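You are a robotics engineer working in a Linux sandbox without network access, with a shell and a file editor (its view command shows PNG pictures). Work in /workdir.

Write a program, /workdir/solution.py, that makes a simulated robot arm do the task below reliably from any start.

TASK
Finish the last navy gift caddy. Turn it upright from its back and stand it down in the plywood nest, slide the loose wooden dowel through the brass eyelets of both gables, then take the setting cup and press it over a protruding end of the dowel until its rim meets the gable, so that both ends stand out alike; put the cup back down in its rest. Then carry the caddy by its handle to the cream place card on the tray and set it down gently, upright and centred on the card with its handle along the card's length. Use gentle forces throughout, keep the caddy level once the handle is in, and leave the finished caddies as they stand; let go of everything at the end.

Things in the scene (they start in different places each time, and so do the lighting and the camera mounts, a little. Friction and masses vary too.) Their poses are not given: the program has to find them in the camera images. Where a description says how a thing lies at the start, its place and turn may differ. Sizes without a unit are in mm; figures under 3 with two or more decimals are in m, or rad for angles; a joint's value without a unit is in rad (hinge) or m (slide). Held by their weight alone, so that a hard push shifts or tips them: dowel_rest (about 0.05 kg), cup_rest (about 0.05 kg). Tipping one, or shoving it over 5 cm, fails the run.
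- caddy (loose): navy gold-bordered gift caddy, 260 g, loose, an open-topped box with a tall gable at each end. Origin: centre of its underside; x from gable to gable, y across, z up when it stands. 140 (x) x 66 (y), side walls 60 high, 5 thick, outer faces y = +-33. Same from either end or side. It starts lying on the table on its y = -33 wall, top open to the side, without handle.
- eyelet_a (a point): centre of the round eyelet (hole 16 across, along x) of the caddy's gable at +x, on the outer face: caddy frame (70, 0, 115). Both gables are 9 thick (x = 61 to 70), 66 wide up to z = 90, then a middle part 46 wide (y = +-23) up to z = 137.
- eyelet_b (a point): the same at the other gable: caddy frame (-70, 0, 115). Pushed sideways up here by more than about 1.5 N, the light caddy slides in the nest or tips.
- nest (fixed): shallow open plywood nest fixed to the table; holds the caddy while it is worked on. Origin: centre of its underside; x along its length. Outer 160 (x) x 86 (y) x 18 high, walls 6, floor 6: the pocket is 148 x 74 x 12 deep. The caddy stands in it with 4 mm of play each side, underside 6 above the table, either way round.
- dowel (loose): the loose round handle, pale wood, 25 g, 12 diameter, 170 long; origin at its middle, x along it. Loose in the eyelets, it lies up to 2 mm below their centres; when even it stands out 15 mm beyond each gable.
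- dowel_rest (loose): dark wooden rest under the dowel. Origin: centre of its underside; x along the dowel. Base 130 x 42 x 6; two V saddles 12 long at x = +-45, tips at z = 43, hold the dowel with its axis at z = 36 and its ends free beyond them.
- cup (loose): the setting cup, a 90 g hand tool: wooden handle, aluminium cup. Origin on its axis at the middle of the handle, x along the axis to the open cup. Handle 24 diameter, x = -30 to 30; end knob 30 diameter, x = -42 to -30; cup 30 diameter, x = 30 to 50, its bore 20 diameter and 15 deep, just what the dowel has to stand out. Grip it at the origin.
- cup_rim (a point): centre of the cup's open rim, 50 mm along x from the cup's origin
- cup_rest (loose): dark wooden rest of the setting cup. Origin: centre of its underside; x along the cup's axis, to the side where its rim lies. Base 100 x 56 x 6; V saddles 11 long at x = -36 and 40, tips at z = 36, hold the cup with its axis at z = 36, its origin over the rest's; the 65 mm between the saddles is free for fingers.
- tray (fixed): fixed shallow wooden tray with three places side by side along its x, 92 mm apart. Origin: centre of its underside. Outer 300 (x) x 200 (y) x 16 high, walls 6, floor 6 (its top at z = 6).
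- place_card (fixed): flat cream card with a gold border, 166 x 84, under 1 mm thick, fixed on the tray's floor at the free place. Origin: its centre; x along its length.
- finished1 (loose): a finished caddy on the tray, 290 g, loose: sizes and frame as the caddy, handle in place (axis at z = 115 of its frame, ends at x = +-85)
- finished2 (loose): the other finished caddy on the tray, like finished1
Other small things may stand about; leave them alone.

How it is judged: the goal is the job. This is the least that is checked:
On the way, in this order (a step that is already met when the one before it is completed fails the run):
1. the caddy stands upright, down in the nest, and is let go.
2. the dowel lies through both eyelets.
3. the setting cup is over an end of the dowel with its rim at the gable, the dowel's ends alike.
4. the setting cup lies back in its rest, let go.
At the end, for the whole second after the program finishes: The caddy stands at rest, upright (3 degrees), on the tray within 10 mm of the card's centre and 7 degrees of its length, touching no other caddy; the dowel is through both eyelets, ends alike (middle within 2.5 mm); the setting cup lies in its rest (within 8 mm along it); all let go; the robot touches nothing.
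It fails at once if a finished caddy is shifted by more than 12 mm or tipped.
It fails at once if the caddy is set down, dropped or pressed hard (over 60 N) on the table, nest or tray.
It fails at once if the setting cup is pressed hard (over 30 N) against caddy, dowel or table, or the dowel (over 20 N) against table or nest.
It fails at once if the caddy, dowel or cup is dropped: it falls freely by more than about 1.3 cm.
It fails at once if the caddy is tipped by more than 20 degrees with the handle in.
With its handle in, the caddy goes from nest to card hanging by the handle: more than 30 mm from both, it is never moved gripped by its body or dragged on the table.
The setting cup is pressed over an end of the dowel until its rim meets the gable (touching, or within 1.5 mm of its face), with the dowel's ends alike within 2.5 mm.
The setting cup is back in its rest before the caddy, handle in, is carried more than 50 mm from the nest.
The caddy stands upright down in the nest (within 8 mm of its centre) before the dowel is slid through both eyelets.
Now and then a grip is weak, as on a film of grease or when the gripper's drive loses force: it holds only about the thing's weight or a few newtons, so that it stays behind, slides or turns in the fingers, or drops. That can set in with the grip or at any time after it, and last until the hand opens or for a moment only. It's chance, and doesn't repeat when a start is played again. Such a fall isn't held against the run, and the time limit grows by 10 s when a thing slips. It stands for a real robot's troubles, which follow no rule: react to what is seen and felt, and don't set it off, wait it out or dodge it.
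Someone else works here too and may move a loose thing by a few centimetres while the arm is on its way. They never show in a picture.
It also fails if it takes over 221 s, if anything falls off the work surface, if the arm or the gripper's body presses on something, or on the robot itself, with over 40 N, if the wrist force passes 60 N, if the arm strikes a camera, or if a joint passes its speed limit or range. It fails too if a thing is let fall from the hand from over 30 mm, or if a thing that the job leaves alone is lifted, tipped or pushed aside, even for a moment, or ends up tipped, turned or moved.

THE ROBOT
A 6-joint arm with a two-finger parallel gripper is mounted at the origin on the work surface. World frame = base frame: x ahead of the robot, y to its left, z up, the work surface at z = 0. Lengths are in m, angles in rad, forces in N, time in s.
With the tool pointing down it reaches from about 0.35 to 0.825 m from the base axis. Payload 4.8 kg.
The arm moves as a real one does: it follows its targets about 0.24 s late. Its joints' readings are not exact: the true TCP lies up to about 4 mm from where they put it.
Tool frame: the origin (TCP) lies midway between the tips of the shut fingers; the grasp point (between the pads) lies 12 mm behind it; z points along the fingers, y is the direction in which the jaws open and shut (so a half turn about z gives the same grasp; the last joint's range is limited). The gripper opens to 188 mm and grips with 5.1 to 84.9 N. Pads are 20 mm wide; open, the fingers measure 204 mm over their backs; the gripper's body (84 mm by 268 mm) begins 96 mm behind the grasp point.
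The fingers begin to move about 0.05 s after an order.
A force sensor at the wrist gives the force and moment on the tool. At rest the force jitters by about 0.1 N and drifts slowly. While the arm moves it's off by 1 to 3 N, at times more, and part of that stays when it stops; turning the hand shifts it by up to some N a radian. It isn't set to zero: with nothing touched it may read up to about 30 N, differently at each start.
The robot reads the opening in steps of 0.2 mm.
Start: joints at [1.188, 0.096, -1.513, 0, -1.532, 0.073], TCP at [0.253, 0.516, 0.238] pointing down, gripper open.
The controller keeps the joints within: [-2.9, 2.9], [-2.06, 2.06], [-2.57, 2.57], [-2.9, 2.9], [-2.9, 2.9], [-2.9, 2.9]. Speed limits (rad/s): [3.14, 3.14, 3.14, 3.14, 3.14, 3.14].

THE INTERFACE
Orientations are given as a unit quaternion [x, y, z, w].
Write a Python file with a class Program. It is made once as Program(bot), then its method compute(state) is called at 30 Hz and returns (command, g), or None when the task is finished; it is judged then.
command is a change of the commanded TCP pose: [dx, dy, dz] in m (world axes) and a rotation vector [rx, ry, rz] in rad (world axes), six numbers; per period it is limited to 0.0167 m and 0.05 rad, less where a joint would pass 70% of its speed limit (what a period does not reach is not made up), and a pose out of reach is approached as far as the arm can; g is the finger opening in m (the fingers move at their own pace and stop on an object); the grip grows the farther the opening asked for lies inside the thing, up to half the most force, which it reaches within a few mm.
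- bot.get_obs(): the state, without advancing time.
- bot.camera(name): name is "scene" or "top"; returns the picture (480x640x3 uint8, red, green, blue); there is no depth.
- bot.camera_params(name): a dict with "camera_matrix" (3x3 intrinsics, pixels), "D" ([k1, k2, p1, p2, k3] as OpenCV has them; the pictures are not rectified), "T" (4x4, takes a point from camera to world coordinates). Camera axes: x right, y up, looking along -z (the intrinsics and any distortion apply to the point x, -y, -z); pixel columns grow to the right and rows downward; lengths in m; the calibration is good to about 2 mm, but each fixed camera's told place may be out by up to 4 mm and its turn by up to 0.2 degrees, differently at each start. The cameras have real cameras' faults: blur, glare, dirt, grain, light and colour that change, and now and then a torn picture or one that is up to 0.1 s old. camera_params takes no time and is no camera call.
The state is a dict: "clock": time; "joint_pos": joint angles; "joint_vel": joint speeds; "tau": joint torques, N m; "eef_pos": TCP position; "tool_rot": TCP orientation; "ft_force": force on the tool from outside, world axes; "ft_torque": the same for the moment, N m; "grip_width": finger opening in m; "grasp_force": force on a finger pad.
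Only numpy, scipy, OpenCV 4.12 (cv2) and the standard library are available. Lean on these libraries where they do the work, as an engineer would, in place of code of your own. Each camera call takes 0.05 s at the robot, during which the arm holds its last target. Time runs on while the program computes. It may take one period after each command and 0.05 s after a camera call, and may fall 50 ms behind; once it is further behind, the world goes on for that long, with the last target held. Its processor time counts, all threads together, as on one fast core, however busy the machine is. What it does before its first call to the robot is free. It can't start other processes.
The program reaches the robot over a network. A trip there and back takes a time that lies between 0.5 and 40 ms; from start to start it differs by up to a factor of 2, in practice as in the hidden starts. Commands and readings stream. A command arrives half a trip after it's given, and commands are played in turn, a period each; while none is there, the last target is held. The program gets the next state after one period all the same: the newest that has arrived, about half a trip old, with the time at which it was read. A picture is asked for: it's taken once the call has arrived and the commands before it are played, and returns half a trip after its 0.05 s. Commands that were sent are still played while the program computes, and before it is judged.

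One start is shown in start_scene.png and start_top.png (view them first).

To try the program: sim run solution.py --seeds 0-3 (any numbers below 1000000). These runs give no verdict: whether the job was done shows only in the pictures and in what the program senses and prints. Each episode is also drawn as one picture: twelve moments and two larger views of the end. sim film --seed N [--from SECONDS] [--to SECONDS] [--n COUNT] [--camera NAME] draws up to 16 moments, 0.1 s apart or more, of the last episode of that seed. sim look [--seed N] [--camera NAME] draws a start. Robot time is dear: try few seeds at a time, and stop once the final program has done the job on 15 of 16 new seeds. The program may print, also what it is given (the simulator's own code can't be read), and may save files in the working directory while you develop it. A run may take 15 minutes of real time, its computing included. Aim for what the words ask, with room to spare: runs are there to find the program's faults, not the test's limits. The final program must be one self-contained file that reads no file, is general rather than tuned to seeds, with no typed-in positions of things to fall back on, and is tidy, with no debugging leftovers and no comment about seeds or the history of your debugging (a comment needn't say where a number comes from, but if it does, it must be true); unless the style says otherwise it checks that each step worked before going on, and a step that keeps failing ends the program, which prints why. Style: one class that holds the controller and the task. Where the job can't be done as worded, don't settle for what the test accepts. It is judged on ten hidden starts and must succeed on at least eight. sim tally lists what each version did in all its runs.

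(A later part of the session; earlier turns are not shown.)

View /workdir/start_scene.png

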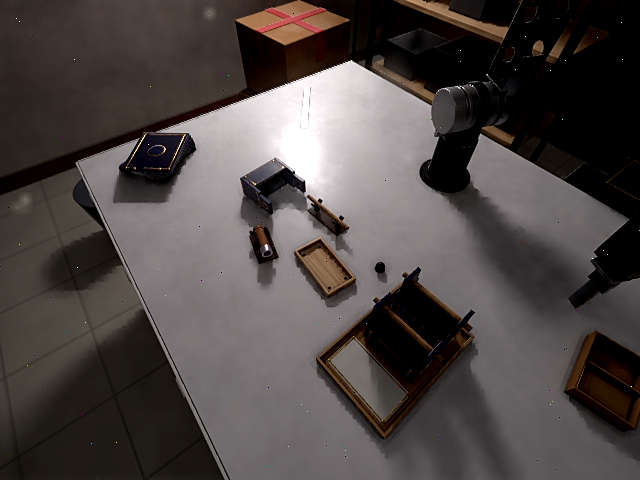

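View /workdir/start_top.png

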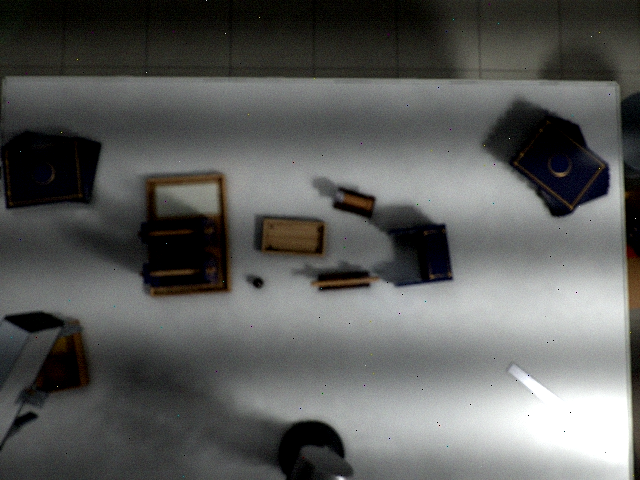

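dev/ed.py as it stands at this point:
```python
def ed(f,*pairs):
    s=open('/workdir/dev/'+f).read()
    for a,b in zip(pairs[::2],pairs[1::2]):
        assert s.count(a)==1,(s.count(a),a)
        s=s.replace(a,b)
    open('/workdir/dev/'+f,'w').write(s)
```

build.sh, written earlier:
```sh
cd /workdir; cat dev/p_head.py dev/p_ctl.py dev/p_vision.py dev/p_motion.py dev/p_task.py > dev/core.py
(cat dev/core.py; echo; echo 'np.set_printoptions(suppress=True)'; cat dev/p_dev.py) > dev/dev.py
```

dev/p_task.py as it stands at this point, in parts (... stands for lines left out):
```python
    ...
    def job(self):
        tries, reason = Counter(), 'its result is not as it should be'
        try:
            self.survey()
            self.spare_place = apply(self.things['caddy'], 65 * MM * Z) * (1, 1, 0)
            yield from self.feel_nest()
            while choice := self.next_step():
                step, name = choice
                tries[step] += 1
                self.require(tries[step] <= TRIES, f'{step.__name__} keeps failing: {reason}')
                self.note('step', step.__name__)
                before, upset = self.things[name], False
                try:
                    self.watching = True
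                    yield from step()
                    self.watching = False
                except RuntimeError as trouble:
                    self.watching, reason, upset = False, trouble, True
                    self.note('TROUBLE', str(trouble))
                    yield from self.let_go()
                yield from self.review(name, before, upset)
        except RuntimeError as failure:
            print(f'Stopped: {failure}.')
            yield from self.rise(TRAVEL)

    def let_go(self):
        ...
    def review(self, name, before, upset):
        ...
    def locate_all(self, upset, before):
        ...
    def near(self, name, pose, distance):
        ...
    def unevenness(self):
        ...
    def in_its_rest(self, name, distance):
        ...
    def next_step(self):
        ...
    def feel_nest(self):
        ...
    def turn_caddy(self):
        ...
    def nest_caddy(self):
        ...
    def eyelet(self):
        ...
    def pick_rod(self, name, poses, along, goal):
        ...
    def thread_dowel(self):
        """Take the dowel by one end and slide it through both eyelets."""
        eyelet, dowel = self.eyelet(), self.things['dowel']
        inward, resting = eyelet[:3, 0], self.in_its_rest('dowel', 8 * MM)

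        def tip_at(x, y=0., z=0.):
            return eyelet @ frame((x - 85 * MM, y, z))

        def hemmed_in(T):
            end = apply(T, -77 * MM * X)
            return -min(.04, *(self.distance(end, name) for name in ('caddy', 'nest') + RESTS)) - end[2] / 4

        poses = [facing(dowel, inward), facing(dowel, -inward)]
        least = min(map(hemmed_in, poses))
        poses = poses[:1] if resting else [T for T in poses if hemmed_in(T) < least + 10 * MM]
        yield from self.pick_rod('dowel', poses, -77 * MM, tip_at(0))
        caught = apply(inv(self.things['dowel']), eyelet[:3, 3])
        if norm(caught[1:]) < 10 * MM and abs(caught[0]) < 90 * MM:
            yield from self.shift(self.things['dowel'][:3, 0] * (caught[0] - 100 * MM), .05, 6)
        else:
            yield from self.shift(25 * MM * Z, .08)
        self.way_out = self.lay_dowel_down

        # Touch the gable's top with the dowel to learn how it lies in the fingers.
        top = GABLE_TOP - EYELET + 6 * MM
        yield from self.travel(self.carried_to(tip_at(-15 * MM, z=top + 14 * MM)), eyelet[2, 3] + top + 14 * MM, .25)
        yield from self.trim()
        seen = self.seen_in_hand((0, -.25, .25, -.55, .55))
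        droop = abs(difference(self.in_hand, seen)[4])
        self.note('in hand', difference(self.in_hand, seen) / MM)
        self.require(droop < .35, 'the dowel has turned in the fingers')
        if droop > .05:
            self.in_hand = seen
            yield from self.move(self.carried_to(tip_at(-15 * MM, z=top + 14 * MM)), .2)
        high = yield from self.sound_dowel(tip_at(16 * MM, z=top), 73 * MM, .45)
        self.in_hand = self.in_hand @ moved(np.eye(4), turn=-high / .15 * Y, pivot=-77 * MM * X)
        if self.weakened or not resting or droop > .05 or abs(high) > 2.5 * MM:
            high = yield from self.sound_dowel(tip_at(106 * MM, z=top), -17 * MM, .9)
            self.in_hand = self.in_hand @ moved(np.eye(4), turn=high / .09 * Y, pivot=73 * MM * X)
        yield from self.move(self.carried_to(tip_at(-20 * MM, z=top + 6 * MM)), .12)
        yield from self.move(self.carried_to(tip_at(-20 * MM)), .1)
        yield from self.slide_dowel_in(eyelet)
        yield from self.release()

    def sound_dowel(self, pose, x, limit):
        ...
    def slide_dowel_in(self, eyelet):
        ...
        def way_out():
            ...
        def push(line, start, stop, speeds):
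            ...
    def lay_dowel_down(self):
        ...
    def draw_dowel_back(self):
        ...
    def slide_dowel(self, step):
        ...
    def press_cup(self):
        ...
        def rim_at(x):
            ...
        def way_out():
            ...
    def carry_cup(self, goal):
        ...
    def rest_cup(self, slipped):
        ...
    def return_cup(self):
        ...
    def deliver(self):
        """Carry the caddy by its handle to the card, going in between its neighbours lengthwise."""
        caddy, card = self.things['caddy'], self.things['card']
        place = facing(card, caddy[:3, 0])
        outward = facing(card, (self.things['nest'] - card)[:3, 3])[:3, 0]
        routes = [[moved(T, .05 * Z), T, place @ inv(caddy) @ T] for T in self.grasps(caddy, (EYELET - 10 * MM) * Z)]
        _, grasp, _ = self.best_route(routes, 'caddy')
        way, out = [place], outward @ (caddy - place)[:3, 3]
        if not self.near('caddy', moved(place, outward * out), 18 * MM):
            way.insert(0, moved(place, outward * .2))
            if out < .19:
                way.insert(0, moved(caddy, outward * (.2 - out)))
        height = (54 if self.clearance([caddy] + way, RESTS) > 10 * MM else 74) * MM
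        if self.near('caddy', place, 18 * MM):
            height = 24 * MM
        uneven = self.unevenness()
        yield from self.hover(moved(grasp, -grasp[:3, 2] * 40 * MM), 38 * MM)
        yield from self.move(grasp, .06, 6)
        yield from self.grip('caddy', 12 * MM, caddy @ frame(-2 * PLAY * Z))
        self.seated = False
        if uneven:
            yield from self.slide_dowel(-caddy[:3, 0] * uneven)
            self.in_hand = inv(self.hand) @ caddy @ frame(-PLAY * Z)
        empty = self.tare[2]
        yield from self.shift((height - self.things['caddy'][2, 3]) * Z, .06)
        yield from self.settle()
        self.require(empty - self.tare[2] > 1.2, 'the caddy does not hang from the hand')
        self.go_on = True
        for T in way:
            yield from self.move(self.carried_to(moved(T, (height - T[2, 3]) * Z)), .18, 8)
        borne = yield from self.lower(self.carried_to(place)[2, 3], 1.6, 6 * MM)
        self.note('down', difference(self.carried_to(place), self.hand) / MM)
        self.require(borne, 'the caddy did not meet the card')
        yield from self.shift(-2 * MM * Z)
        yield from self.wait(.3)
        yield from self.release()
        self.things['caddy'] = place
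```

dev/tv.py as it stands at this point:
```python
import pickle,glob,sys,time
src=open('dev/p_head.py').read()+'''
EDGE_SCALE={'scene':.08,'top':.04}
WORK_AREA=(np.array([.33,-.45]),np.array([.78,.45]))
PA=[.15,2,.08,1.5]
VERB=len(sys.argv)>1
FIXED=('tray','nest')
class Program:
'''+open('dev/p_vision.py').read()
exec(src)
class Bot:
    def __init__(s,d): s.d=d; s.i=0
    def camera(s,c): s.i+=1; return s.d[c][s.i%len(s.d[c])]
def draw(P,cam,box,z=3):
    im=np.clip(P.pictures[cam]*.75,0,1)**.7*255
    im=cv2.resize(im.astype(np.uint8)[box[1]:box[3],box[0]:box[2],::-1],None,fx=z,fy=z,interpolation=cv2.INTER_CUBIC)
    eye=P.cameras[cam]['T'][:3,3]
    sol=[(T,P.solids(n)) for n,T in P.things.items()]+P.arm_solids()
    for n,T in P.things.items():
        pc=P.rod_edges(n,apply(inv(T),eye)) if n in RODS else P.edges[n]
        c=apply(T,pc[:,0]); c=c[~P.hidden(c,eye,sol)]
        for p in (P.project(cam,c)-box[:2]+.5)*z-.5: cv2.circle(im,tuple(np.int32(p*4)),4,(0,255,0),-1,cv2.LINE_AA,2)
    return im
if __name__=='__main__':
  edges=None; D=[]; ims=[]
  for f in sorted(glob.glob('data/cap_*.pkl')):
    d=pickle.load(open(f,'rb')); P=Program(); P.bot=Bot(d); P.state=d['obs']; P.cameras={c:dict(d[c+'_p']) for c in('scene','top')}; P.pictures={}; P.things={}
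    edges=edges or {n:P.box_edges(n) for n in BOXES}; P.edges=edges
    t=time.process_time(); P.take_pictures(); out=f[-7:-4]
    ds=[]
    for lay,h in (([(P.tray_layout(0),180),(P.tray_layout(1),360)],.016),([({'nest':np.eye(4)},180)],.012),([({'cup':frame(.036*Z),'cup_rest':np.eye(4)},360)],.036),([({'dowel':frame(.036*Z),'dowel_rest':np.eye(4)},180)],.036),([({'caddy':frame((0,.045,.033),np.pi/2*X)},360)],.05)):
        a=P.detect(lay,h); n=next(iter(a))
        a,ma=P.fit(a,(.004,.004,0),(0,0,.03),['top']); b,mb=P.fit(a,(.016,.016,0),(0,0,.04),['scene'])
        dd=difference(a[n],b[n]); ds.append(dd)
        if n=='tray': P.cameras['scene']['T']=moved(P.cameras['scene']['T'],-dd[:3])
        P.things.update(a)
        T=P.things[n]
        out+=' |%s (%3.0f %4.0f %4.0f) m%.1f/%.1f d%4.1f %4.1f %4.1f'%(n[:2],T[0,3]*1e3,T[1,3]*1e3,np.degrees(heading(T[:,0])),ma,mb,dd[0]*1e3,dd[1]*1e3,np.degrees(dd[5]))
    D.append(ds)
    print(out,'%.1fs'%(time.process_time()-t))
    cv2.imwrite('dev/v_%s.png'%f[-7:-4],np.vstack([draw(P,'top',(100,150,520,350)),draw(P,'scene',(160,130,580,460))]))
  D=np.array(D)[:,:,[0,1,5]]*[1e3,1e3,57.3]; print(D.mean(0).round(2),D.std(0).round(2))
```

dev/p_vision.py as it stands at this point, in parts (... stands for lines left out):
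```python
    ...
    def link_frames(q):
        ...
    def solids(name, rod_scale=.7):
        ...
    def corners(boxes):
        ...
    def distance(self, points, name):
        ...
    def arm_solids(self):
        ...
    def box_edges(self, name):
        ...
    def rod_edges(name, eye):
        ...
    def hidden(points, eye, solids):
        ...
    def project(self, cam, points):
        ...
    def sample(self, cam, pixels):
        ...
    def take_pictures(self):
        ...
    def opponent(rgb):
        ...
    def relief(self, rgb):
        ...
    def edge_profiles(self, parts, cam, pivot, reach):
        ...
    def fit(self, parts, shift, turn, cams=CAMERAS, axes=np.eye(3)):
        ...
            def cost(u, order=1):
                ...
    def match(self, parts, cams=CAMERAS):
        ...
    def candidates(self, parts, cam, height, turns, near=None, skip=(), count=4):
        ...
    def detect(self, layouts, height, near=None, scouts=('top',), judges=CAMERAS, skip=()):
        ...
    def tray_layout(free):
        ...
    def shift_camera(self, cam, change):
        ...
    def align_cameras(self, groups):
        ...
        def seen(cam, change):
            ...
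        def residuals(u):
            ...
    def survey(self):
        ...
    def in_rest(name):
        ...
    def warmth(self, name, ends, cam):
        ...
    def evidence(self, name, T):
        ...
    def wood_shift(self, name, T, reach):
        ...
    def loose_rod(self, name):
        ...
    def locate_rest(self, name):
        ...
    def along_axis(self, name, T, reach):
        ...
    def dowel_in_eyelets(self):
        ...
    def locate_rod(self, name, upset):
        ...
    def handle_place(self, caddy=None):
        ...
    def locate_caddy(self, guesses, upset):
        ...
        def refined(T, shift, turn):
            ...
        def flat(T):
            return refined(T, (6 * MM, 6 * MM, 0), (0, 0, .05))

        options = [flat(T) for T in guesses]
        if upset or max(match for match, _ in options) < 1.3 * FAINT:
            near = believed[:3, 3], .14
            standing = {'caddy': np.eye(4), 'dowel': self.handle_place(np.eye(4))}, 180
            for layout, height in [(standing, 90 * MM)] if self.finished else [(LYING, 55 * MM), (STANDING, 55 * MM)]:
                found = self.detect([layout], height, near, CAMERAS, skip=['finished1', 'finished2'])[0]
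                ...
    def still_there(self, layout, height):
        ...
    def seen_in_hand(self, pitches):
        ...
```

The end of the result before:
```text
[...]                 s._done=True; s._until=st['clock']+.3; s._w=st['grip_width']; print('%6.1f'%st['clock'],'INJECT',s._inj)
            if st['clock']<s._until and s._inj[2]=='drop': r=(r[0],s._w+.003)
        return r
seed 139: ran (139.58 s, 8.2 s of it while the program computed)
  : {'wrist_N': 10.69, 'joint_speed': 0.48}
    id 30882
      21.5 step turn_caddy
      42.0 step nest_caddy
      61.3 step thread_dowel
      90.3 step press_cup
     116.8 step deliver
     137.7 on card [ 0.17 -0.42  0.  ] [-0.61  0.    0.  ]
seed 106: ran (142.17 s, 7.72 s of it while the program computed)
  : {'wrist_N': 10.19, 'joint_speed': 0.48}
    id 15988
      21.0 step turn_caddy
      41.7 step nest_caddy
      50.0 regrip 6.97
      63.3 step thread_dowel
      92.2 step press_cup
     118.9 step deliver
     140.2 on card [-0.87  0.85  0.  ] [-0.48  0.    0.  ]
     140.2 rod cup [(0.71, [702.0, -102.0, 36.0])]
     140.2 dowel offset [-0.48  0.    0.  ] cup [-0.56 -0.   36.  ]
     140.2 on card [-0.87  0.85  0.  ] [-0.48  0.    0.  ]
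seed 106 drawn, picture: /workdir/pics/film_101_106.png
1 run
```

```bash
cd /workdir; cat dev/log_139-139.txt; sim film --seed 139 --from 92 --to 116 --n 16; sim tally
```

```text
seed 139: ran (139.58 s, 8.2 s of it while the program computed)
  peaks (forces smoothed over 0.04 s; joint_speed as a share of its limit): {'wrist_N': 10.69, 'joint_speed': 0.48}
  printed:
    id 30882
      21.2 offset [-0.94 -0.53  2.8 ]
      21.5 step turn_caddy
      25.6 confirm caddy 0.79 0.79 [ 0.25 -0.63] 0.37
      38.0 stood [ 494.99 -382.21    2.69]
      42.0 caddy [(1.03, [498.0, -381.0, 0.0], 0)]
      42.0 caddy off [ 0.62 -3.22  0.    0.    0.   -5.67]
      42.0 rod dowel [(0.95, [454.0, -80.0, 36.0])]
      42.0 rod cup [(0.58, [701.0, -80.0, 36.0])]
      42.0 dowel offset [301.18 -37.68 -77.  ] cup [-0.53  0.   36.  ]
      42.0 step nest_caddy
      42.0 way 34.08 [ 0.52 -0.28]
      46.0 confirm caddy 0.72 0.72 [-0.09  0.64] -0.59
      57.9 seat [ 0.25  0.28 -0.16  0.65 -0.2   2.66]
      61.3 caddy [(0.7, [587.0, 19.0, 6.0], 0)]
      61.3 caddy off [-0.56 -0.95  0.    0.    0.    2.1 ]
      61.3 rod dowel [(0.92, [454.0, -80.0, 36.0]), (-0.01, [587.0, 20.0, 119.0])]
      61.3 rod cup [(0.55, [701.0, -80.0, 36.0])]
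      61.3 dowel offset [-112.62  121.07  -83.  ] cup [-0.52  0.   36.  ]
      61.3 step thread_dowel
      65.0 confirm dowel 0.92 0.87 [-0.25  1.3 ] -0.01
      71.4 in hand [-1.35  0.91 -0.59  0.    2.28 -0.  ]
      75.1 high -0.73 2.3
      80.8 push True [22.69  0.06]
      87.1 push True [24.73  0.06]
      90.3 caddy [(0.67, [588.0, 19.0, 6.0], 0)]
      90.3 caddy off [ 0.27 -1.17  0.    0.    0.    3.01]
      90.3 rod dowel [(0.68, [586.0, 11.0, 119.0])]
      90.3 rod cup [(0.54, [701.0, -80.0, 36.0])]
      90.3 dowel offset [-8.6  0.   0. ] cup [-0.55  0.   36.  ]
      90.3 step press_cup
      94.9 confirm cup 0.86 0.86 [-0.    0.63] 0.15
     101.6 in hand [-1.75 -0.3   0.72]
     105.9 rim at 0.16
     107.0 press 0.95
     113.0 cup down [ 0.12  0.26 -0.03  0.08 -0.75  0.5 ]
     116.8 caddy [(0.68, [588.0, 20.0, 6.0], 0)]
     116.8 caddy off [ 0.91 -1.08  0.    0.    0.    2.56]
     116.8 rod dowel [(0.64, [587.0, 20.0, 119.0])]
     116.8 rod cup [(0.55, [702.0, -79.0, 36.0])]
     116.8 dowel offset [0.46 0.   0.  ] cup [-0.02  0.   36.  ]
     116.8 on card [-378.53  -76.87    0.  ] [0.46 0.   0.  ]
     116.8 step deliver
     133.8 down [ 0.12  0.23 -0.38  0.5  -0.62  0.32]
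     137.7 caddy [(0.52, [486.0, 393.0, 6.0], 0)]
     137.7 caddy off [ 0.17 -0.42  0.    0.    0.   -1.72]
     137.7 rod cup [(0.55, [702.0, -79.0, 36.0])]
     137.7 dowel offset [-0.61  0.    0.  ] cup [ 0.08  0.   36.  ]
     137.7 on card [ 0.17 -0.42  0.  ] [-0.61  0.    0.  ]
seed 139 drawn, picture: /workdir/pics/film_100_139.png
1 run
picture: /workdir/pics/part_1_139.png
version 1, dev/cap.py: 64 runs, on seeds 0-23,100-139; peak wrist force 0 N, highest fall 0 mm, largest shift of a thing to be left alone 0 mm
version 2, dev/exp1.py: 1 runs, on seeds 2; peak wrist force 15 N, highest fall 0 mm, largest shift of a thing to be left alone 0 mm
version 3, dev/dev.py: 1 runs, on seeds 1; peak wrist force 62 N, highest fall 0 mm, largest shift of a thing to be left alone 0 mm
version 4, dev/dev.py: 1 runs, on seeds 1; peak wrist force 10 N, highest fall 0 mm, largest shift of a thing to be left alone 3 mm
version 5, dev/dev.py: 3 runs, on seeds 1-3; peak wrist force 25 N, highest fall 1 mm, largest shift of a thing to be left alone 3 mm
version 6, dev/dev.py: 4 runs, on seeds 4-7; peak wrist force 11 N, highest fall 2 mm, largest shift of a thing to be left alone 3 mm
version 7, dev/dev.py: 8 runs, on seeds 8-15; peak wrist force 48 N, highest fall 8 mm, largest shift of a thing to be left alone 4 mm
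version 8, dev/dev.py: 8 runs, on seeds 12-19; peak wrist force 12 N, highest fall 0 mm, largest shift of a thing to be left alone 3 mm
version 9, dev/dev.py: 4 runs, on seeds 12-15; peak wrist force 12 N, highest fall 105 mm, largest shift of a thing to be left alone 92 mm
version 10, dev/dev.py: 5 runs, on seeds 15-19; peak wrist force 12 N, highest fall 81 mm, largest shift of a thing to be left alone 8 mm
version 11, dev/dev.py: 2 runs, on seeds 106,139; peak wrist force 11 N, highest fall 0 mm, largest shift of a thing to be left alone 3 mm
The program as it stands hasn't run.
```

View /workdir/pics/part_1_139.png

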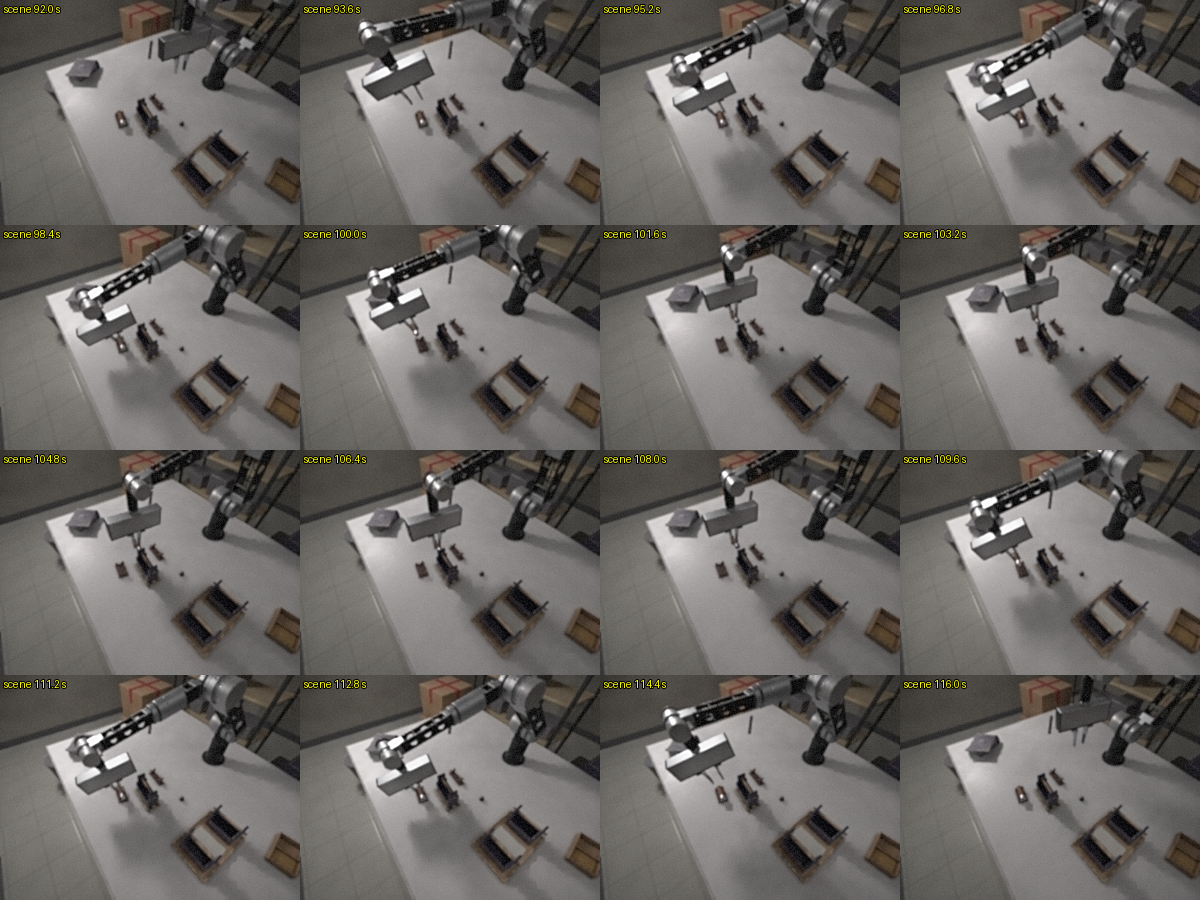

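```bash
cd /workdir/dev; cat ld.py; cat > a11.py <<'E'
from ld import *
import sys
for rid in sys.argv[1:]:
    logs,pics=load(rid)
    print(rid)
    for p in pics:
        T=p['things']; T0=pics[0]['things']
        print('%6.1f'%p['state']['clock'],[ (n,np.round(difference(T0[n],facing(T[n],T0[n][:3,0]))[[0,1,5]]*1e3,1).tolist()) for n in ('dowel_rest','cup_rest')])
E
python3 a11.py 30882 15988; sim --help; sim run --help
```

```text
import pickle,sys,numpy as np,cv2
sys.path.insert(0,'/workdir/dev')
from core import *
from plot import plot
def load(i):
    f=open('/workdir/data/run_%s.pkl'%i,'rb'); log=[];pics=[]
    try:
        while True:
            k,v=pickle.load(f); (log if k=='log' else pics).append(v)
    except (EOFError,pickle.UnpicklingError): pass
    return log,pics
_E={}
def prog(p,key='things'):
    P=Program.__new__(Program)
    if not _E: _E.update({n:P.box_edges(n) for n in BOXES})
    P.edges=_E; P.state=p['state']; P.cameras=p['cameras']; P.things=dict(p[key]); P.pictures={c:x.astype(np.float32)/140 for c,x in p['pictures'].items()}
    P.note=lambda *a:print(*a)
    return P
def draw(P,cam,box,z=3,dots=True):
    im=np.clip(P.pictures[cam]*.75,0,1)**.7*255
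    im=cv2.resize(im.astype(np.uint8)[box[1]:box[3],box[0]:box[2],::-1],None,fx=z,fy=z,interpolation=cv2.INTER_CUBIC)
    eye=P.cameras[cam]['T'][:3,3]
    sol=[(T,P.solids(n)) for n,T in P.things.items()]+P.arm_solids()
    for n,T in P.things.items() if dots else []:
        pc=P.rod_edges(n,apply(inv(T),eye)) if n in RODS else P.edges[n]
        c=apply(T,pc[:,0]); c=c[~P.hidden(c,eye,sol)]
        if len(c):
          for p in (P.project(cam,c)-box[:2]+.5)*z-.5: cv2.circle(im,tuple(np.int32(p*4)),3,(0,255,0),-1,cv2.LINE_AA,2)
    return im
if __name__=='__main__':
    log,pics=load(sys.argv[1])
    if sys.argv[2]=='pic':
        print([round(p['state']['clock'],1) for p in pics]); rows=[]
        for t in sys.argv[3:]:
            P=prog(min(pics,key=lambda p:abs(p['state']['clock']-float(t))))
            rows.append(np.hstack([draw(P,'top',(130,120,500,360),2.5),draw(P,'scene',(190,130,510,370),2.5)]))
        cv2.imwrite('/workdir/dev/p.png',np.vstack(rows))
    else:
        a,b=float(sys.argv[2]),float(sys.argv[3]); L=[l for l in log if a<=l['clock']<=b]; A=lambda k:np.array([l[k] for l in L])
        W=np.c_[A('ft_force'),A('ft_torque')]; W=W-np.median(W[:8],0)
        e=np.array([difference(l['aim'],l['hand']) for l in L])*1e3
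        plot('/workdir/dev/p.png',A('clock'),[('pos',(A('hand')[:,:3,3]-A('hand')[0,:3,3])*1e3),('err',np.clip(e[:,:3],-4,4)),('F',W[:,:3]),('M',W[:,3:]),('width',np.c_[A('grip_width'),A('g')]*1e3),('grasp',A('grasp_force'))],H=190)
30882
   0.0 [('dowel_rest', [0.0, 0.0, 0.0]), ('cup_rest', [0.0, 0.0, 0.0])]
  25.6 [('dowel_rest', [0.0, 0.0, 0.0]), ('cup_rest', [0.0, 0.0, 0.0])]
  42.0 [('dowel_rest', [-0.0, 0.1, -0.7]), ('cup_rest', [-0.0, -0.0, 0.4])]
  46.0 [('dowel_rest', [-0.0, 0.1, -0.7]), ('cup_rest', [-0.0, -0.0, 0.4])]
  61.3 [('dowel_rest', [0.0, -0.0, -0.0]), ('cup_rest', [0.0, 0.0, 1.0])]
  65.0 [('dowel_rest', [0.0, -0.0, -0.0]), ('cup_rest', [0.0, 0.0, 1.0])]
  71.4 [('dowel_rest', [0.0, -0.0, -0.0]), ('cup_rest', [0.0, 0.0, 1.0])]
  90.3 [('dowel_rest', [-1.4, 3.6, -10.4]), ('cup_rest', [0.1, 0.1, 0.6])]
  94.9 [('dowel_rest', [-1.4, 3.6, -10.4]), ('cup_rest', [0.1, 0.1, 0.6])]
 101.6 [('dowel_rest', [-1.4, 3.6, -10.4]), ('cup_rest', [0.1, 0.1, 0.6])]
 116.8 [('dowel_rest', [-1.3, 3.7, -8.9]), ('cup_rest', [0.6, 0.3, 1.8])]
 137.7 [('dowel_rest', [-1.3, 3.7, -8.9]), ('cup_rest', [0.6, 0.3, 0.0])]
15988
   0.0 [('dowel_rest', [0.0, 0.0, 0.0]), ('cup_rest', [0.0, 0.0, 0.0])]
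  24.8 [('dowel_rest', [0.0, 0.0, 0.0]), ('cup_rest', [0.0, 0.0, 0.0])]
  41.7 [('dowel_rest', [0.0, -0.3, -0.4]), ('cup_rest', [-0.1, -0.2, 0.5])]
  46.5 [('dowel_rest', [0.0, -0.3, -0.4]), ('cup_rest', [-0.1, -0.2, 0.5])]
  63.3 [('dowel_rest', [0.0, -0.3, -0.7]), ('cup_rest', [-0.1, -0.2, 1.0])]
  66.7 [('dowel_rest', [0.0, -0.3, -0.7]), ('cup_rest', [-0.1, -0.2, 1.0])]
  73.4 [('dowel_rest', [0.0, -0.3, -0.7]), ('cup_rest', [-0.1, -0.2, 1.0])]
  92.2 [('dowel_rest', [-1.5, -4.2, -11.4]), ('cup_rest', [-0.1, -0.1, 0.7])]
  96.9 [('dowel_rest', [-1.5, -4.2, -11.4]), ('cup_rest', [-0.1, -0.1, 0.7])]
 103.6 [('dowel_rest', [-1.5, -4.2, -11.4]), ('cup_rest', [-0.1, -0.1, 0.7])]
 118.9 [('dowel_rest', [-1.4, -4.0, -12.2]), ('cup_rest', [1.0, 0.3, 0.0])]
 140.2 [('dowel_rest', [-1.4, -4.0, -12.2]), ('cup_rest', [1.1, 0.4, -3.0])]
usage: sim [-h] {run,look,film,tally} ...

positional arguments:
  {run,look,film,tally}

options:
  -h, --help            show this help message and exit
usage: sim run [-h] [--seeds SEEDS] [--film] program

positional arguments:
  program

options:
  -h, --help     show this help message and exit
  --seeds SEEDS
  --film
```

```bash
cd /workdir/dev; cat > a12.py <<'E'
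from ld import *
rows=[]
for rid in sys.argv[1:]:
    logs,pics=load(rid)
    a=min(pics,key=lambda p:abs(p['state']['clock']-42)); b=pics[-1]
    for cam,box in (('top',(130,120,530,360)),):
        A,B=(p['pictures'][cam][box[1]:box[3],box[0]:box[2]].astype(float) for p in (a,b))
        D=np.clip(128+(B-A)*2.5,0,255)
        rows.append(np.hstack([cv2.resize(x.astype(np.uint8)[...,::-1],None,fx=2.4,fy=2.4,interpolation=cv2.INTER_CUBIC) for x in (np.clip(B*1.3,0,255),D)]))
cv2.imwrite('p.png',np.vstack(rows))
E
python3 a12.py 30882 15988
```

View /workdir/dev/p.png

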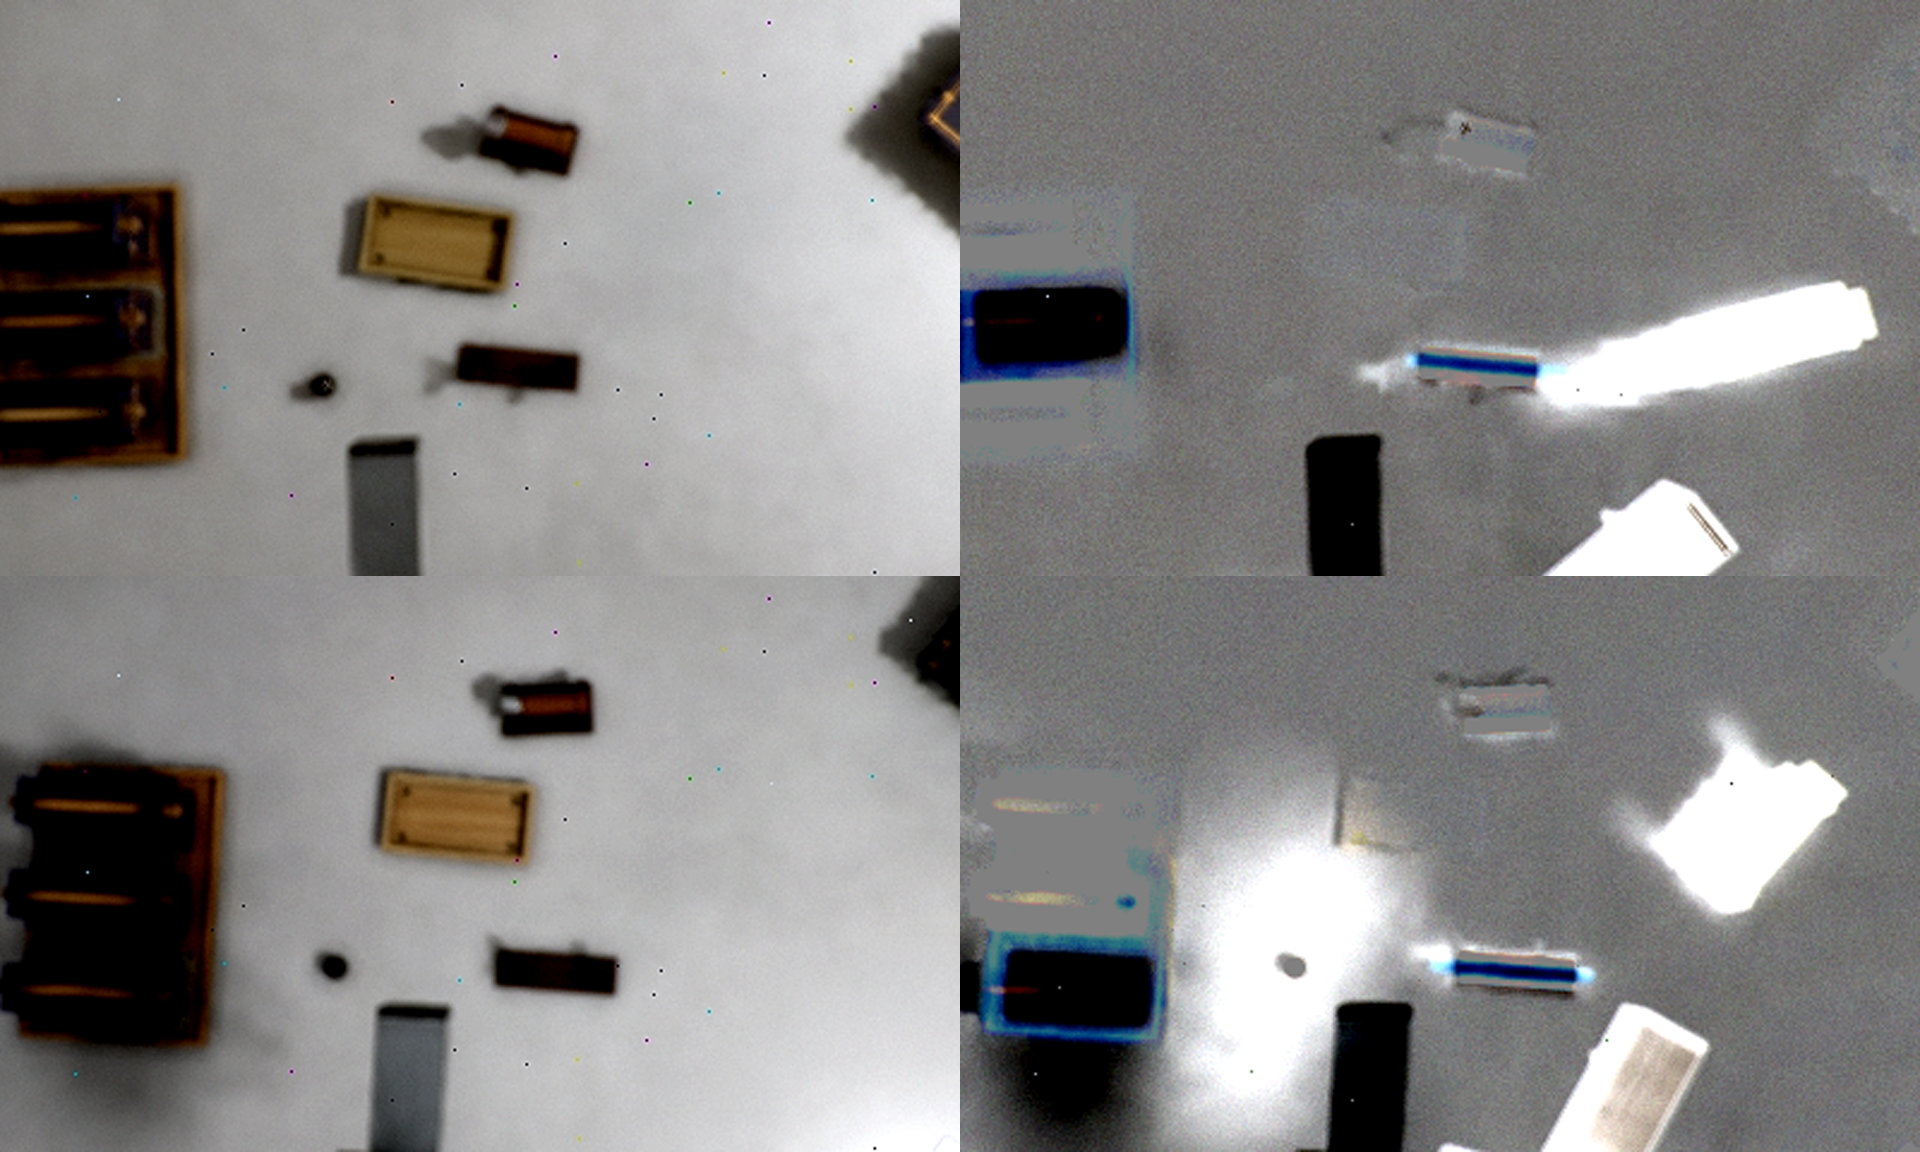

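```bash
cd /workdir; cat > dev/final.sh <<'E'
cd /workdir; sh dev/build.sh; grep -v '^ *self\.note(' dev/core.py > solution.py
E
sh dev/final.sh; grep -n 'note\|print\|open(' solution.py; python3 -m pyflakes solution.py 2>&1 | head; awk 'length>116{print FILENAME": "NR": "length}' solution.py; wc solution.py
python3 - <<'E'
import ast,re
src=open('/workdir/solution.py').read(); t=ast.parse(src)
for n in ast.walk(t):
    if isinstance(n,ast.FunctionDef):
        st={x.id for x in ast.walk(n) if isinstance(x,ast.Name) and isinstance(x.ctx,ast.Store)}|{a.arg for a in n.args.args}
        ld={x.id for x in ast.walk(n) if isinstance(x,ast.Name) and isinstance(x.ctx,ast.Load)}
        if st-ld-{'_'}: print(n.name,'unused',st-ld-{'_'})
        if len(re.findall(r'\b'+n.name+r'\b',src))<2: print('unused fn',n.name)
for w in set(re.findall(r'^([A-Z_]+)\b',src,re.M))|set(re.findall(r'self\.(\w+)',src)):
    if len(re.findall(r'\b'+w+r'\b',src))<2: print('once',w)
E
```

```text
233:        """How far points lie from a thing's footprint on the table."""
930:        """The least distance from the named things to the caddy's footprint moved through `poses`."""
958:            print(f'Stopped: {failure}.')
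solution.py: 674: 118
solution.py: 1176: 117
solution.py: 1355: 117
 1385  9258 70743 solution.py
unused fn __init__
unused fn compute
```

```bash
cd /workdir/dev; python3 - <<'E'
import sys; sys.path.insert(0,'/workdir/dev')
from ed import ed
ed('p_task.py', """                    self.note('TROUBLE', str(trouble))
                    yield from self.let_go()
                yield from self.review(name, before, upset)
""", """                    print(f'{step.__name__} was interrupted: {trouble}.')
                    yield from self.let_go()
                yield from self.review(name, before, upset)
            off_centre = norm((self.things['caddy'] - self.things['card'])[:2, 3])
            uneven = norm((self.things['dowel'] - self.handle_place())[:3, 3])
            print(f'Done: the caddy is seen {off_centre / MM:.1f} mm from the middle of the card '
                  f'and the dowel {uneven / MM:.1f} mm from the middle of the caddy.')
""",
"""        routes = [[moved(T, .05 * Z), T, place @ inv(caddy) @ T] for T in self.grasps(caddy, (EYELET - 10 * MM) * Z)]
""","""        routes = [[moved(T, .05 * Z), T, place @ inv(caddy) @ T]
                  for T in self.grasps(caddy, (EYELET - 10 * MM) * Z)]
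""",
"""        yield from self.travel(self.carried_to(tip_at(-15 * MM, z=top + 14 * MM)), eyelet[2, 3] + top + 14 * MM, .25)
""","""        above = tip_at(-15 * MM, z=top + 14 * MM)
        yield from self.travel(self.carried_to(above), above[2, 3], .25)
""",
"""self.move(self.carried_to(tip_at(-15 * MM, z=top + 14 * MM)), .2)""","""self.move(self.carried_to(above), .2)""")
ed('p_vision.py', """            for layout, height in [(standing, 90 * MM)] if self.finished else [(LYING, 55 * MM), (STANDING, 55 * MM)]:
""","""            layouts = [(standing, 90 * MM)] if self.finished else [(LYING, 55 * MM), (STANDING, 55 * MM)]
            for layout, height in layouts:
""")
E
cd ..; sh dev/final.sh; awk 'length>116' solution.py; sim run solution.py --seeds 200-203
```

```text
seed 200: ran (137.35 s, 7.66 s of it while the program computed)
  peaks (forces smoothed over 0.04 s; joint_speed as a share of its limit): {'wrist_N': 10.43, 'joint_speed': 0.46}
  printed:
    Done: the caddy is seen 2.2 mm from the middle of the card and the dowel 1.2 mm from the middle of the caddy.
seed 201: ran (140.88 s, 7.62 s of it while the program computed)
  peaks (forces smoothed over 0.04 s; joint_speed as a share of its limit): {'wrist_N': 9.52, 'joint_speed': 0.48}
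  printed:
    Done: the caddy is seen 1.0 mm from the middle of the card and the dowel 0.4 mm from the middle of the caddy.
seed 202: ran (138.42 s, 7.79 s of it while the program computed)
  peaks (forces smoothed over 0.04 s; joint_speed as a share of its limit): {'wrist_N': 10.42, 'joint_speed': 0.53}
  printed:
    Done: the caddy is seen 1.5 mm from the middle of the card and the dowel 0.5 mm from the middle of the caddy.
seed 203: ran (149.47 s, 10.03 s of it while the program computed)
  peaks (forces smoothed over 0.04 s; joint_speed as a share of its limit): {'wrist_N': 9.61, 'joint_speed': 0.42}; upsets: ['caddy was moved 23 mm at 23.4 s']
  printed:
    turn_caddy was interrupted: the caddy was moved.
    Done: the caddy is seen 0.2 mm from the middle of the card and the dowel 0.0 mm from the middle of the caddy.
seed 200 drawn, picture: /workdir/pics/film_105_200.png
seed 201 drawn, picture: /workdir/pics/film_105_201.png
seed 202 drawn, picture: /workdir/pics/film_105_202.png
seed 203 drawn, picture: /workdir/pics/film_105_203.png
4 run
```

View /workdir/pics/film_105_200.png

```bash
cd /workdir; sim run solution.py --seeds 204-209 | sed 's/peaks (.*limit)//'
```

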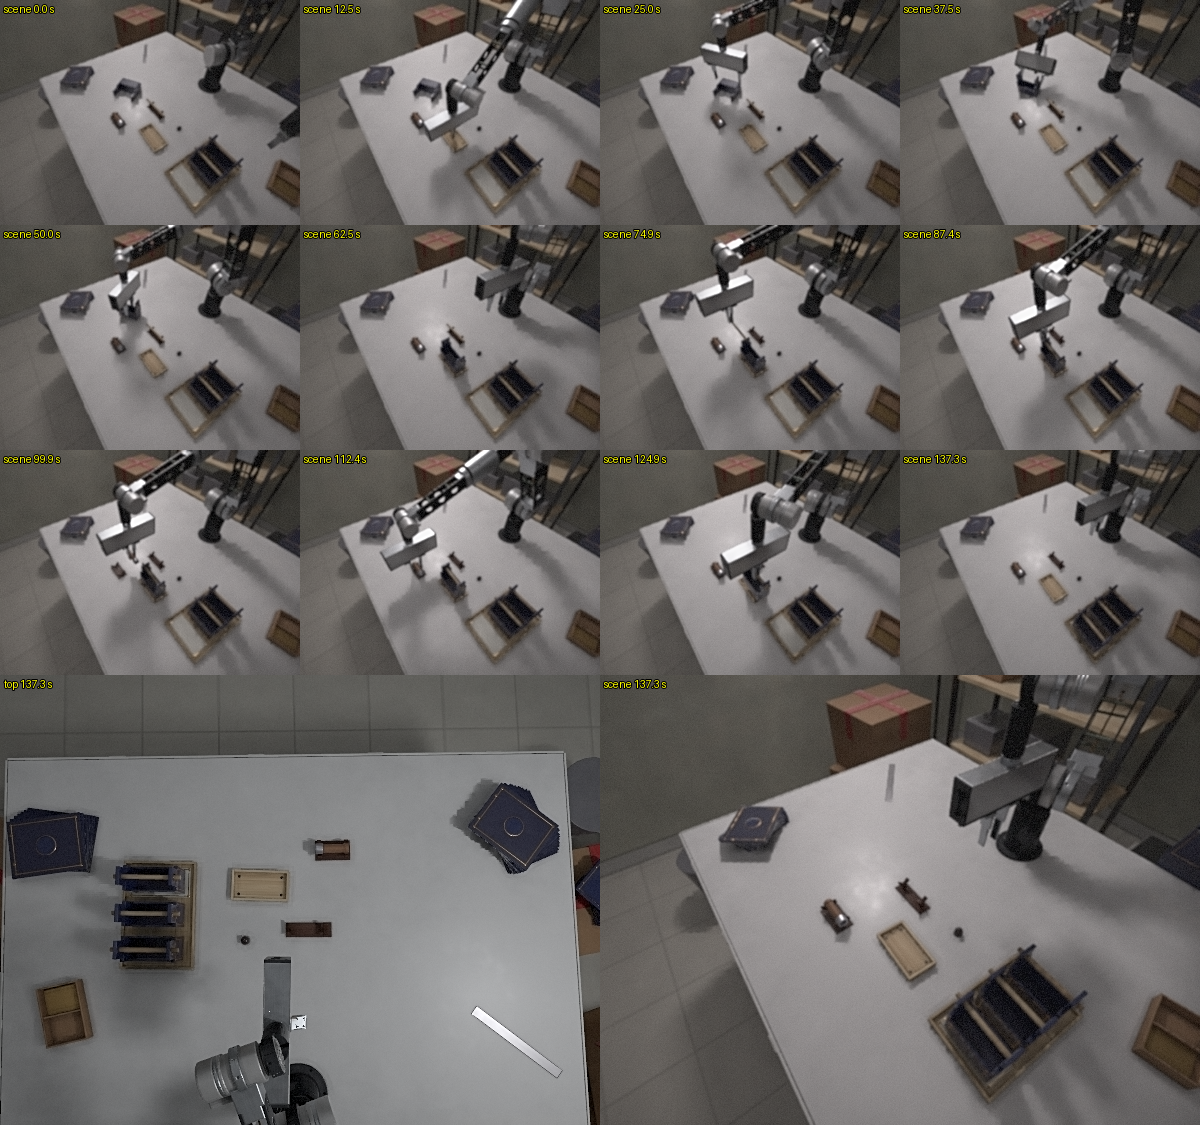

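```text
seed 204: ran (138.54 s, 7.87 s of it while the program computed)
  : {'wrist_N': 10.88, 'joint_speed': 0.42}
  printed:
    Done: the caddy is seen 0.9 mm from the middle of the card and the dowel 0.4 mm from the middle of the caddy.
seed 205: ran (147.45 s, 9.85 s of it while the program computed)
  : {'wrist_N': 9.78, 'joint_speed': 0.45}; upsets: ['caddy was moved 21 mm at 23.5 s']
  printed:
    turn_caddy was interrupted: the caddy was moved.
    Done: the caddy is seen 2.0 mm from the middle of the card and the dowel 1.4 mm from the middle of the caddy.
seed 206: ran (152.48 s, 11.39 s of it while the program computed)
  : {'wrist_N': 11.05, 'joint_speed': 0.45}; upsets: ['caddy was moved 22 mm at 24.5 s']
  printed:
    turn_caddy was interrupted: the caddy was moved.
    Done: the caddy is seen 0.7 mm from the middle of the card and the dowel 1.1 mm from the middle of the caddy.
seed 207: ran (149.04 s, 9.37 s of it while the program computed)
  : {'wrist_N': 11.64, 'joint_speed': 0.51}; upsets: ['caddy was moved 16 mm at 22.7 s']
  printed:
    turn_caddy was interrupted: the caddy was moved.
    Done: the caddy is seen 1.3 mm from the middle of the card and the dowel 0.5 mm from the middle of the caddy.
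seed 208: ran (141.6 s, 7.25 s of it while the program computed)
  : {'wrist_N': 9.63, 'joint_speed': 0.48}
  printed:
    Done: the caddy is seen 1.4 mm from the middle of the card and the dowel 0.9 mm from the middle of the caddy.
seed 209: ran (140.28 s, 7.22 s of it while the program computed)
  : {'wrist_N': 10.03, 'joint_speed': 0.41}
  printed:
    Done: the caddy is seen 0.9 mm from the middle of the card and the dowel 0.1 mm from the middle of the caddy.
seed 204 drawn, picture: /workdir/pics/film_111_204.png
seed 205 drawn, picture: /workdir/pics/film_111_205.png
seed 206 drawn, picture: /workdir/pics/film_111_206.png
seed 207 drawn, picture: /workdir/pics/film_111_207.png
seed 208 drawn, picture: /workdir/pics/film_111_208.png
seed 209 drawn, picture: /workdir/pics/film_111_209.png
6 run
```

```bash
cd /workdir; sim run solution.py --seeds 210-215 | sed 's/peaks (.*limit)//'; sim tally | tail -3
python3 - <<'E'
import cv2,glob,numpy as np
t=[]
for s in range(200,216):
    im=cv2.imread(sorted(glob.glob(f'/workdir/pics/film_*_{s}.png'))[-1])[810:1010,80:400]
    im=cv2.resize(np.clip(im*1.5,0,255).astype(np.uint8),None,fx=1.5,fy=1.5,interpolation=cv2.INTER_CUBIC)
    cv2.putText(im,str(s),(420,290),0,.7,(0,0,255),2); t.append(im)
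cv2.imwrite('/workdir/dev/p.png',np.vstack([np.hstack(t[i:i+4]) for i in range(0,16,4)]))
E
```

View /workdir/dev/p.png

```text
seed 210: ran (149.21 s, 10.72 s of it while the program computed)
  : {'wrist_N': 9.93, 'joint_speed': 0.49}; upsets: ['caddy was moved 23 mm at 23.2 s']
  printed:
    turn_caddy was interrupted: the caddy was moved.
    Done: the caddy is seen 0.6 mm from the middle of the card and the dowel 0.7 mm from the middle of the caddy.
seed 211: ran (150.55 s, 10.75 s of it while the program computed)
  : {'wrist_N': 9.68, 'joint_speed': 0.54}; upsets: ['caddy was moved 22 mm at 25.6 s']
  printed:
    turn_caddy was interrupted: the caddy was moved.
    Done: the caddy is seen 3.0 mm from the middle of the card and the dowel 0.1 mm from the middle of the caddy.
seed 212: ran (141.59 s, 7.77 s of it while the program computed)
  : {'wrist_N': 11.09, 'joint_speed': 0.57}
  printed:
    Done: the caddy is seen 1.4 mm from the middle of the card and the dowel 0.6 mm from the middle of the caddy.
seed 213: ran (139.82 s, 8.41 s of it while the program computed)
  : {'wrist_N': 10.62, 'joint_speed': 0.48}
  printed:
    Done: the caddy is seen 0.3 mm from the middle of the card and the dowel 0.1 mm from the middle of the caddy.
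seed 214: ran (150.56 s, 10.76 s of it while the program computed)
  : {'wrist_N': 10.17, 'joint_speed': 0.57}; upsets: ['caddy was moved 24 mm at 23.6 s']
  printed:
    turn_caddy was interrupted: the caddy was moved.
    Done: the caddy is seen 1.3 mm from the middle of the card and the dowel 0.3 mm from the middle of the caddy.
seed 215: ran (149.28 s, 10.22 s of it while the program computed)
  : {'wrist_N': 10.26, 'joint_speed': 0.58}; upsets: ['caddy was moved 25 mm at 23.6 s']
  printed:
    turn_caddy was interrupted: the caddy was moved.
    Done: the caddy is seen 1.4 mm from the middle of the card and the dowel 0.3 mm from the middle of the caddy.
seed 210 drawn, picture: /workdir/pics/film_117_210.png
seed 211 drawn, picture: /workdir/pics/film_117_211.png
seed 212 drawn, picture: /workdir/pics/film_117_212.png
seed 213 drawn, picture: /workdir/pics/film_117_213.png
seed 214 drawn, picture: /workdir/pics/film_117_214.png
seed 215 drawn, picture: /workdir/pics/film_117_215.png
6 run
version 10, dev/dev.py: 5 runs, on seeds 15-19; peak wrist force 12 N, highest fall 81 mm, largest shift of a thing to be left alone 8 mm
version 11, dev/dev.py: 2 runs, on seeds 106,139; peak wrist force 11 N, highest fall 0 mm, largest shift of a thing to be left alone 3 mm
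version 12, solution.py as it stands: 16 runs, on seeds 200-215; peak wrist force 12 N, highest fall 1 mm, largest shift of a thing to be left alone 4 mm
```

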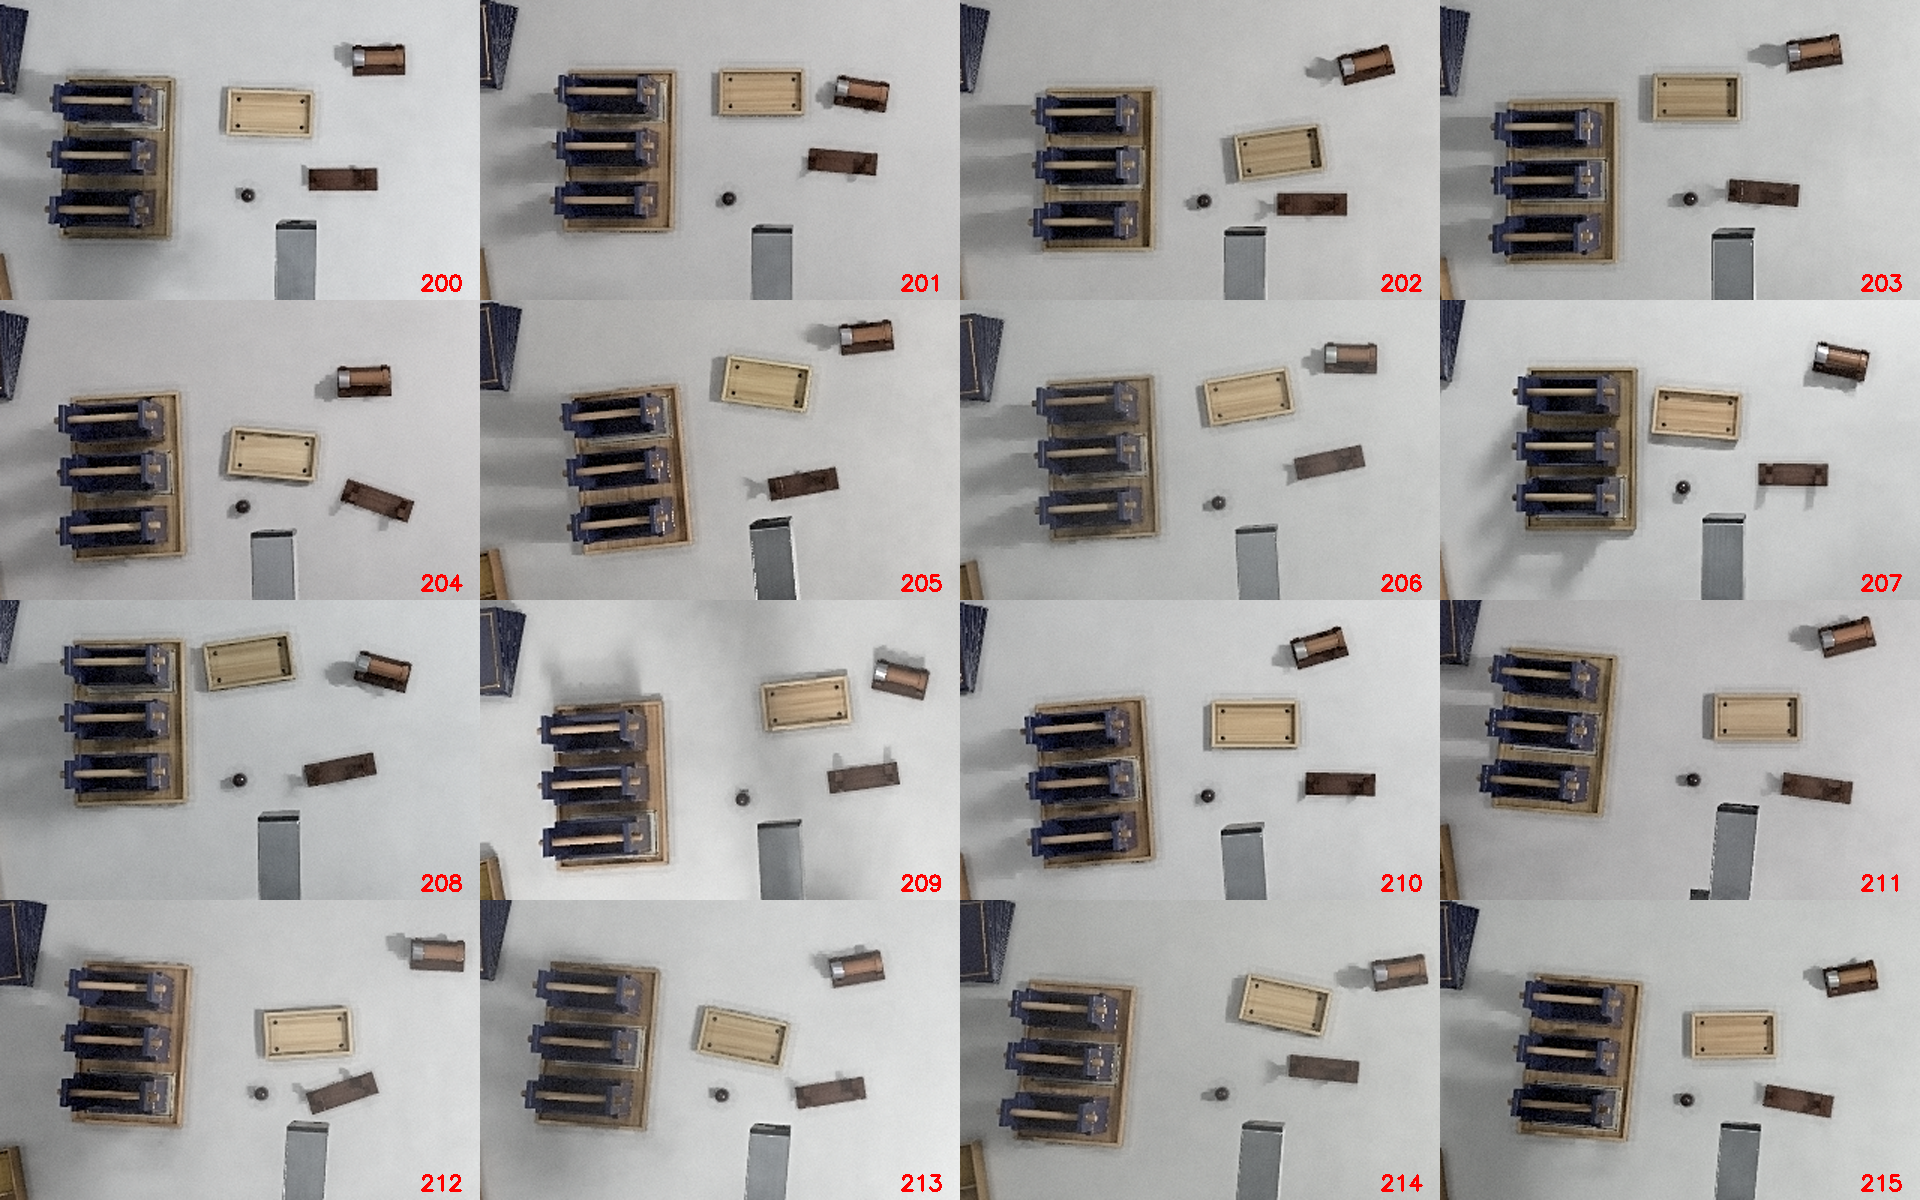

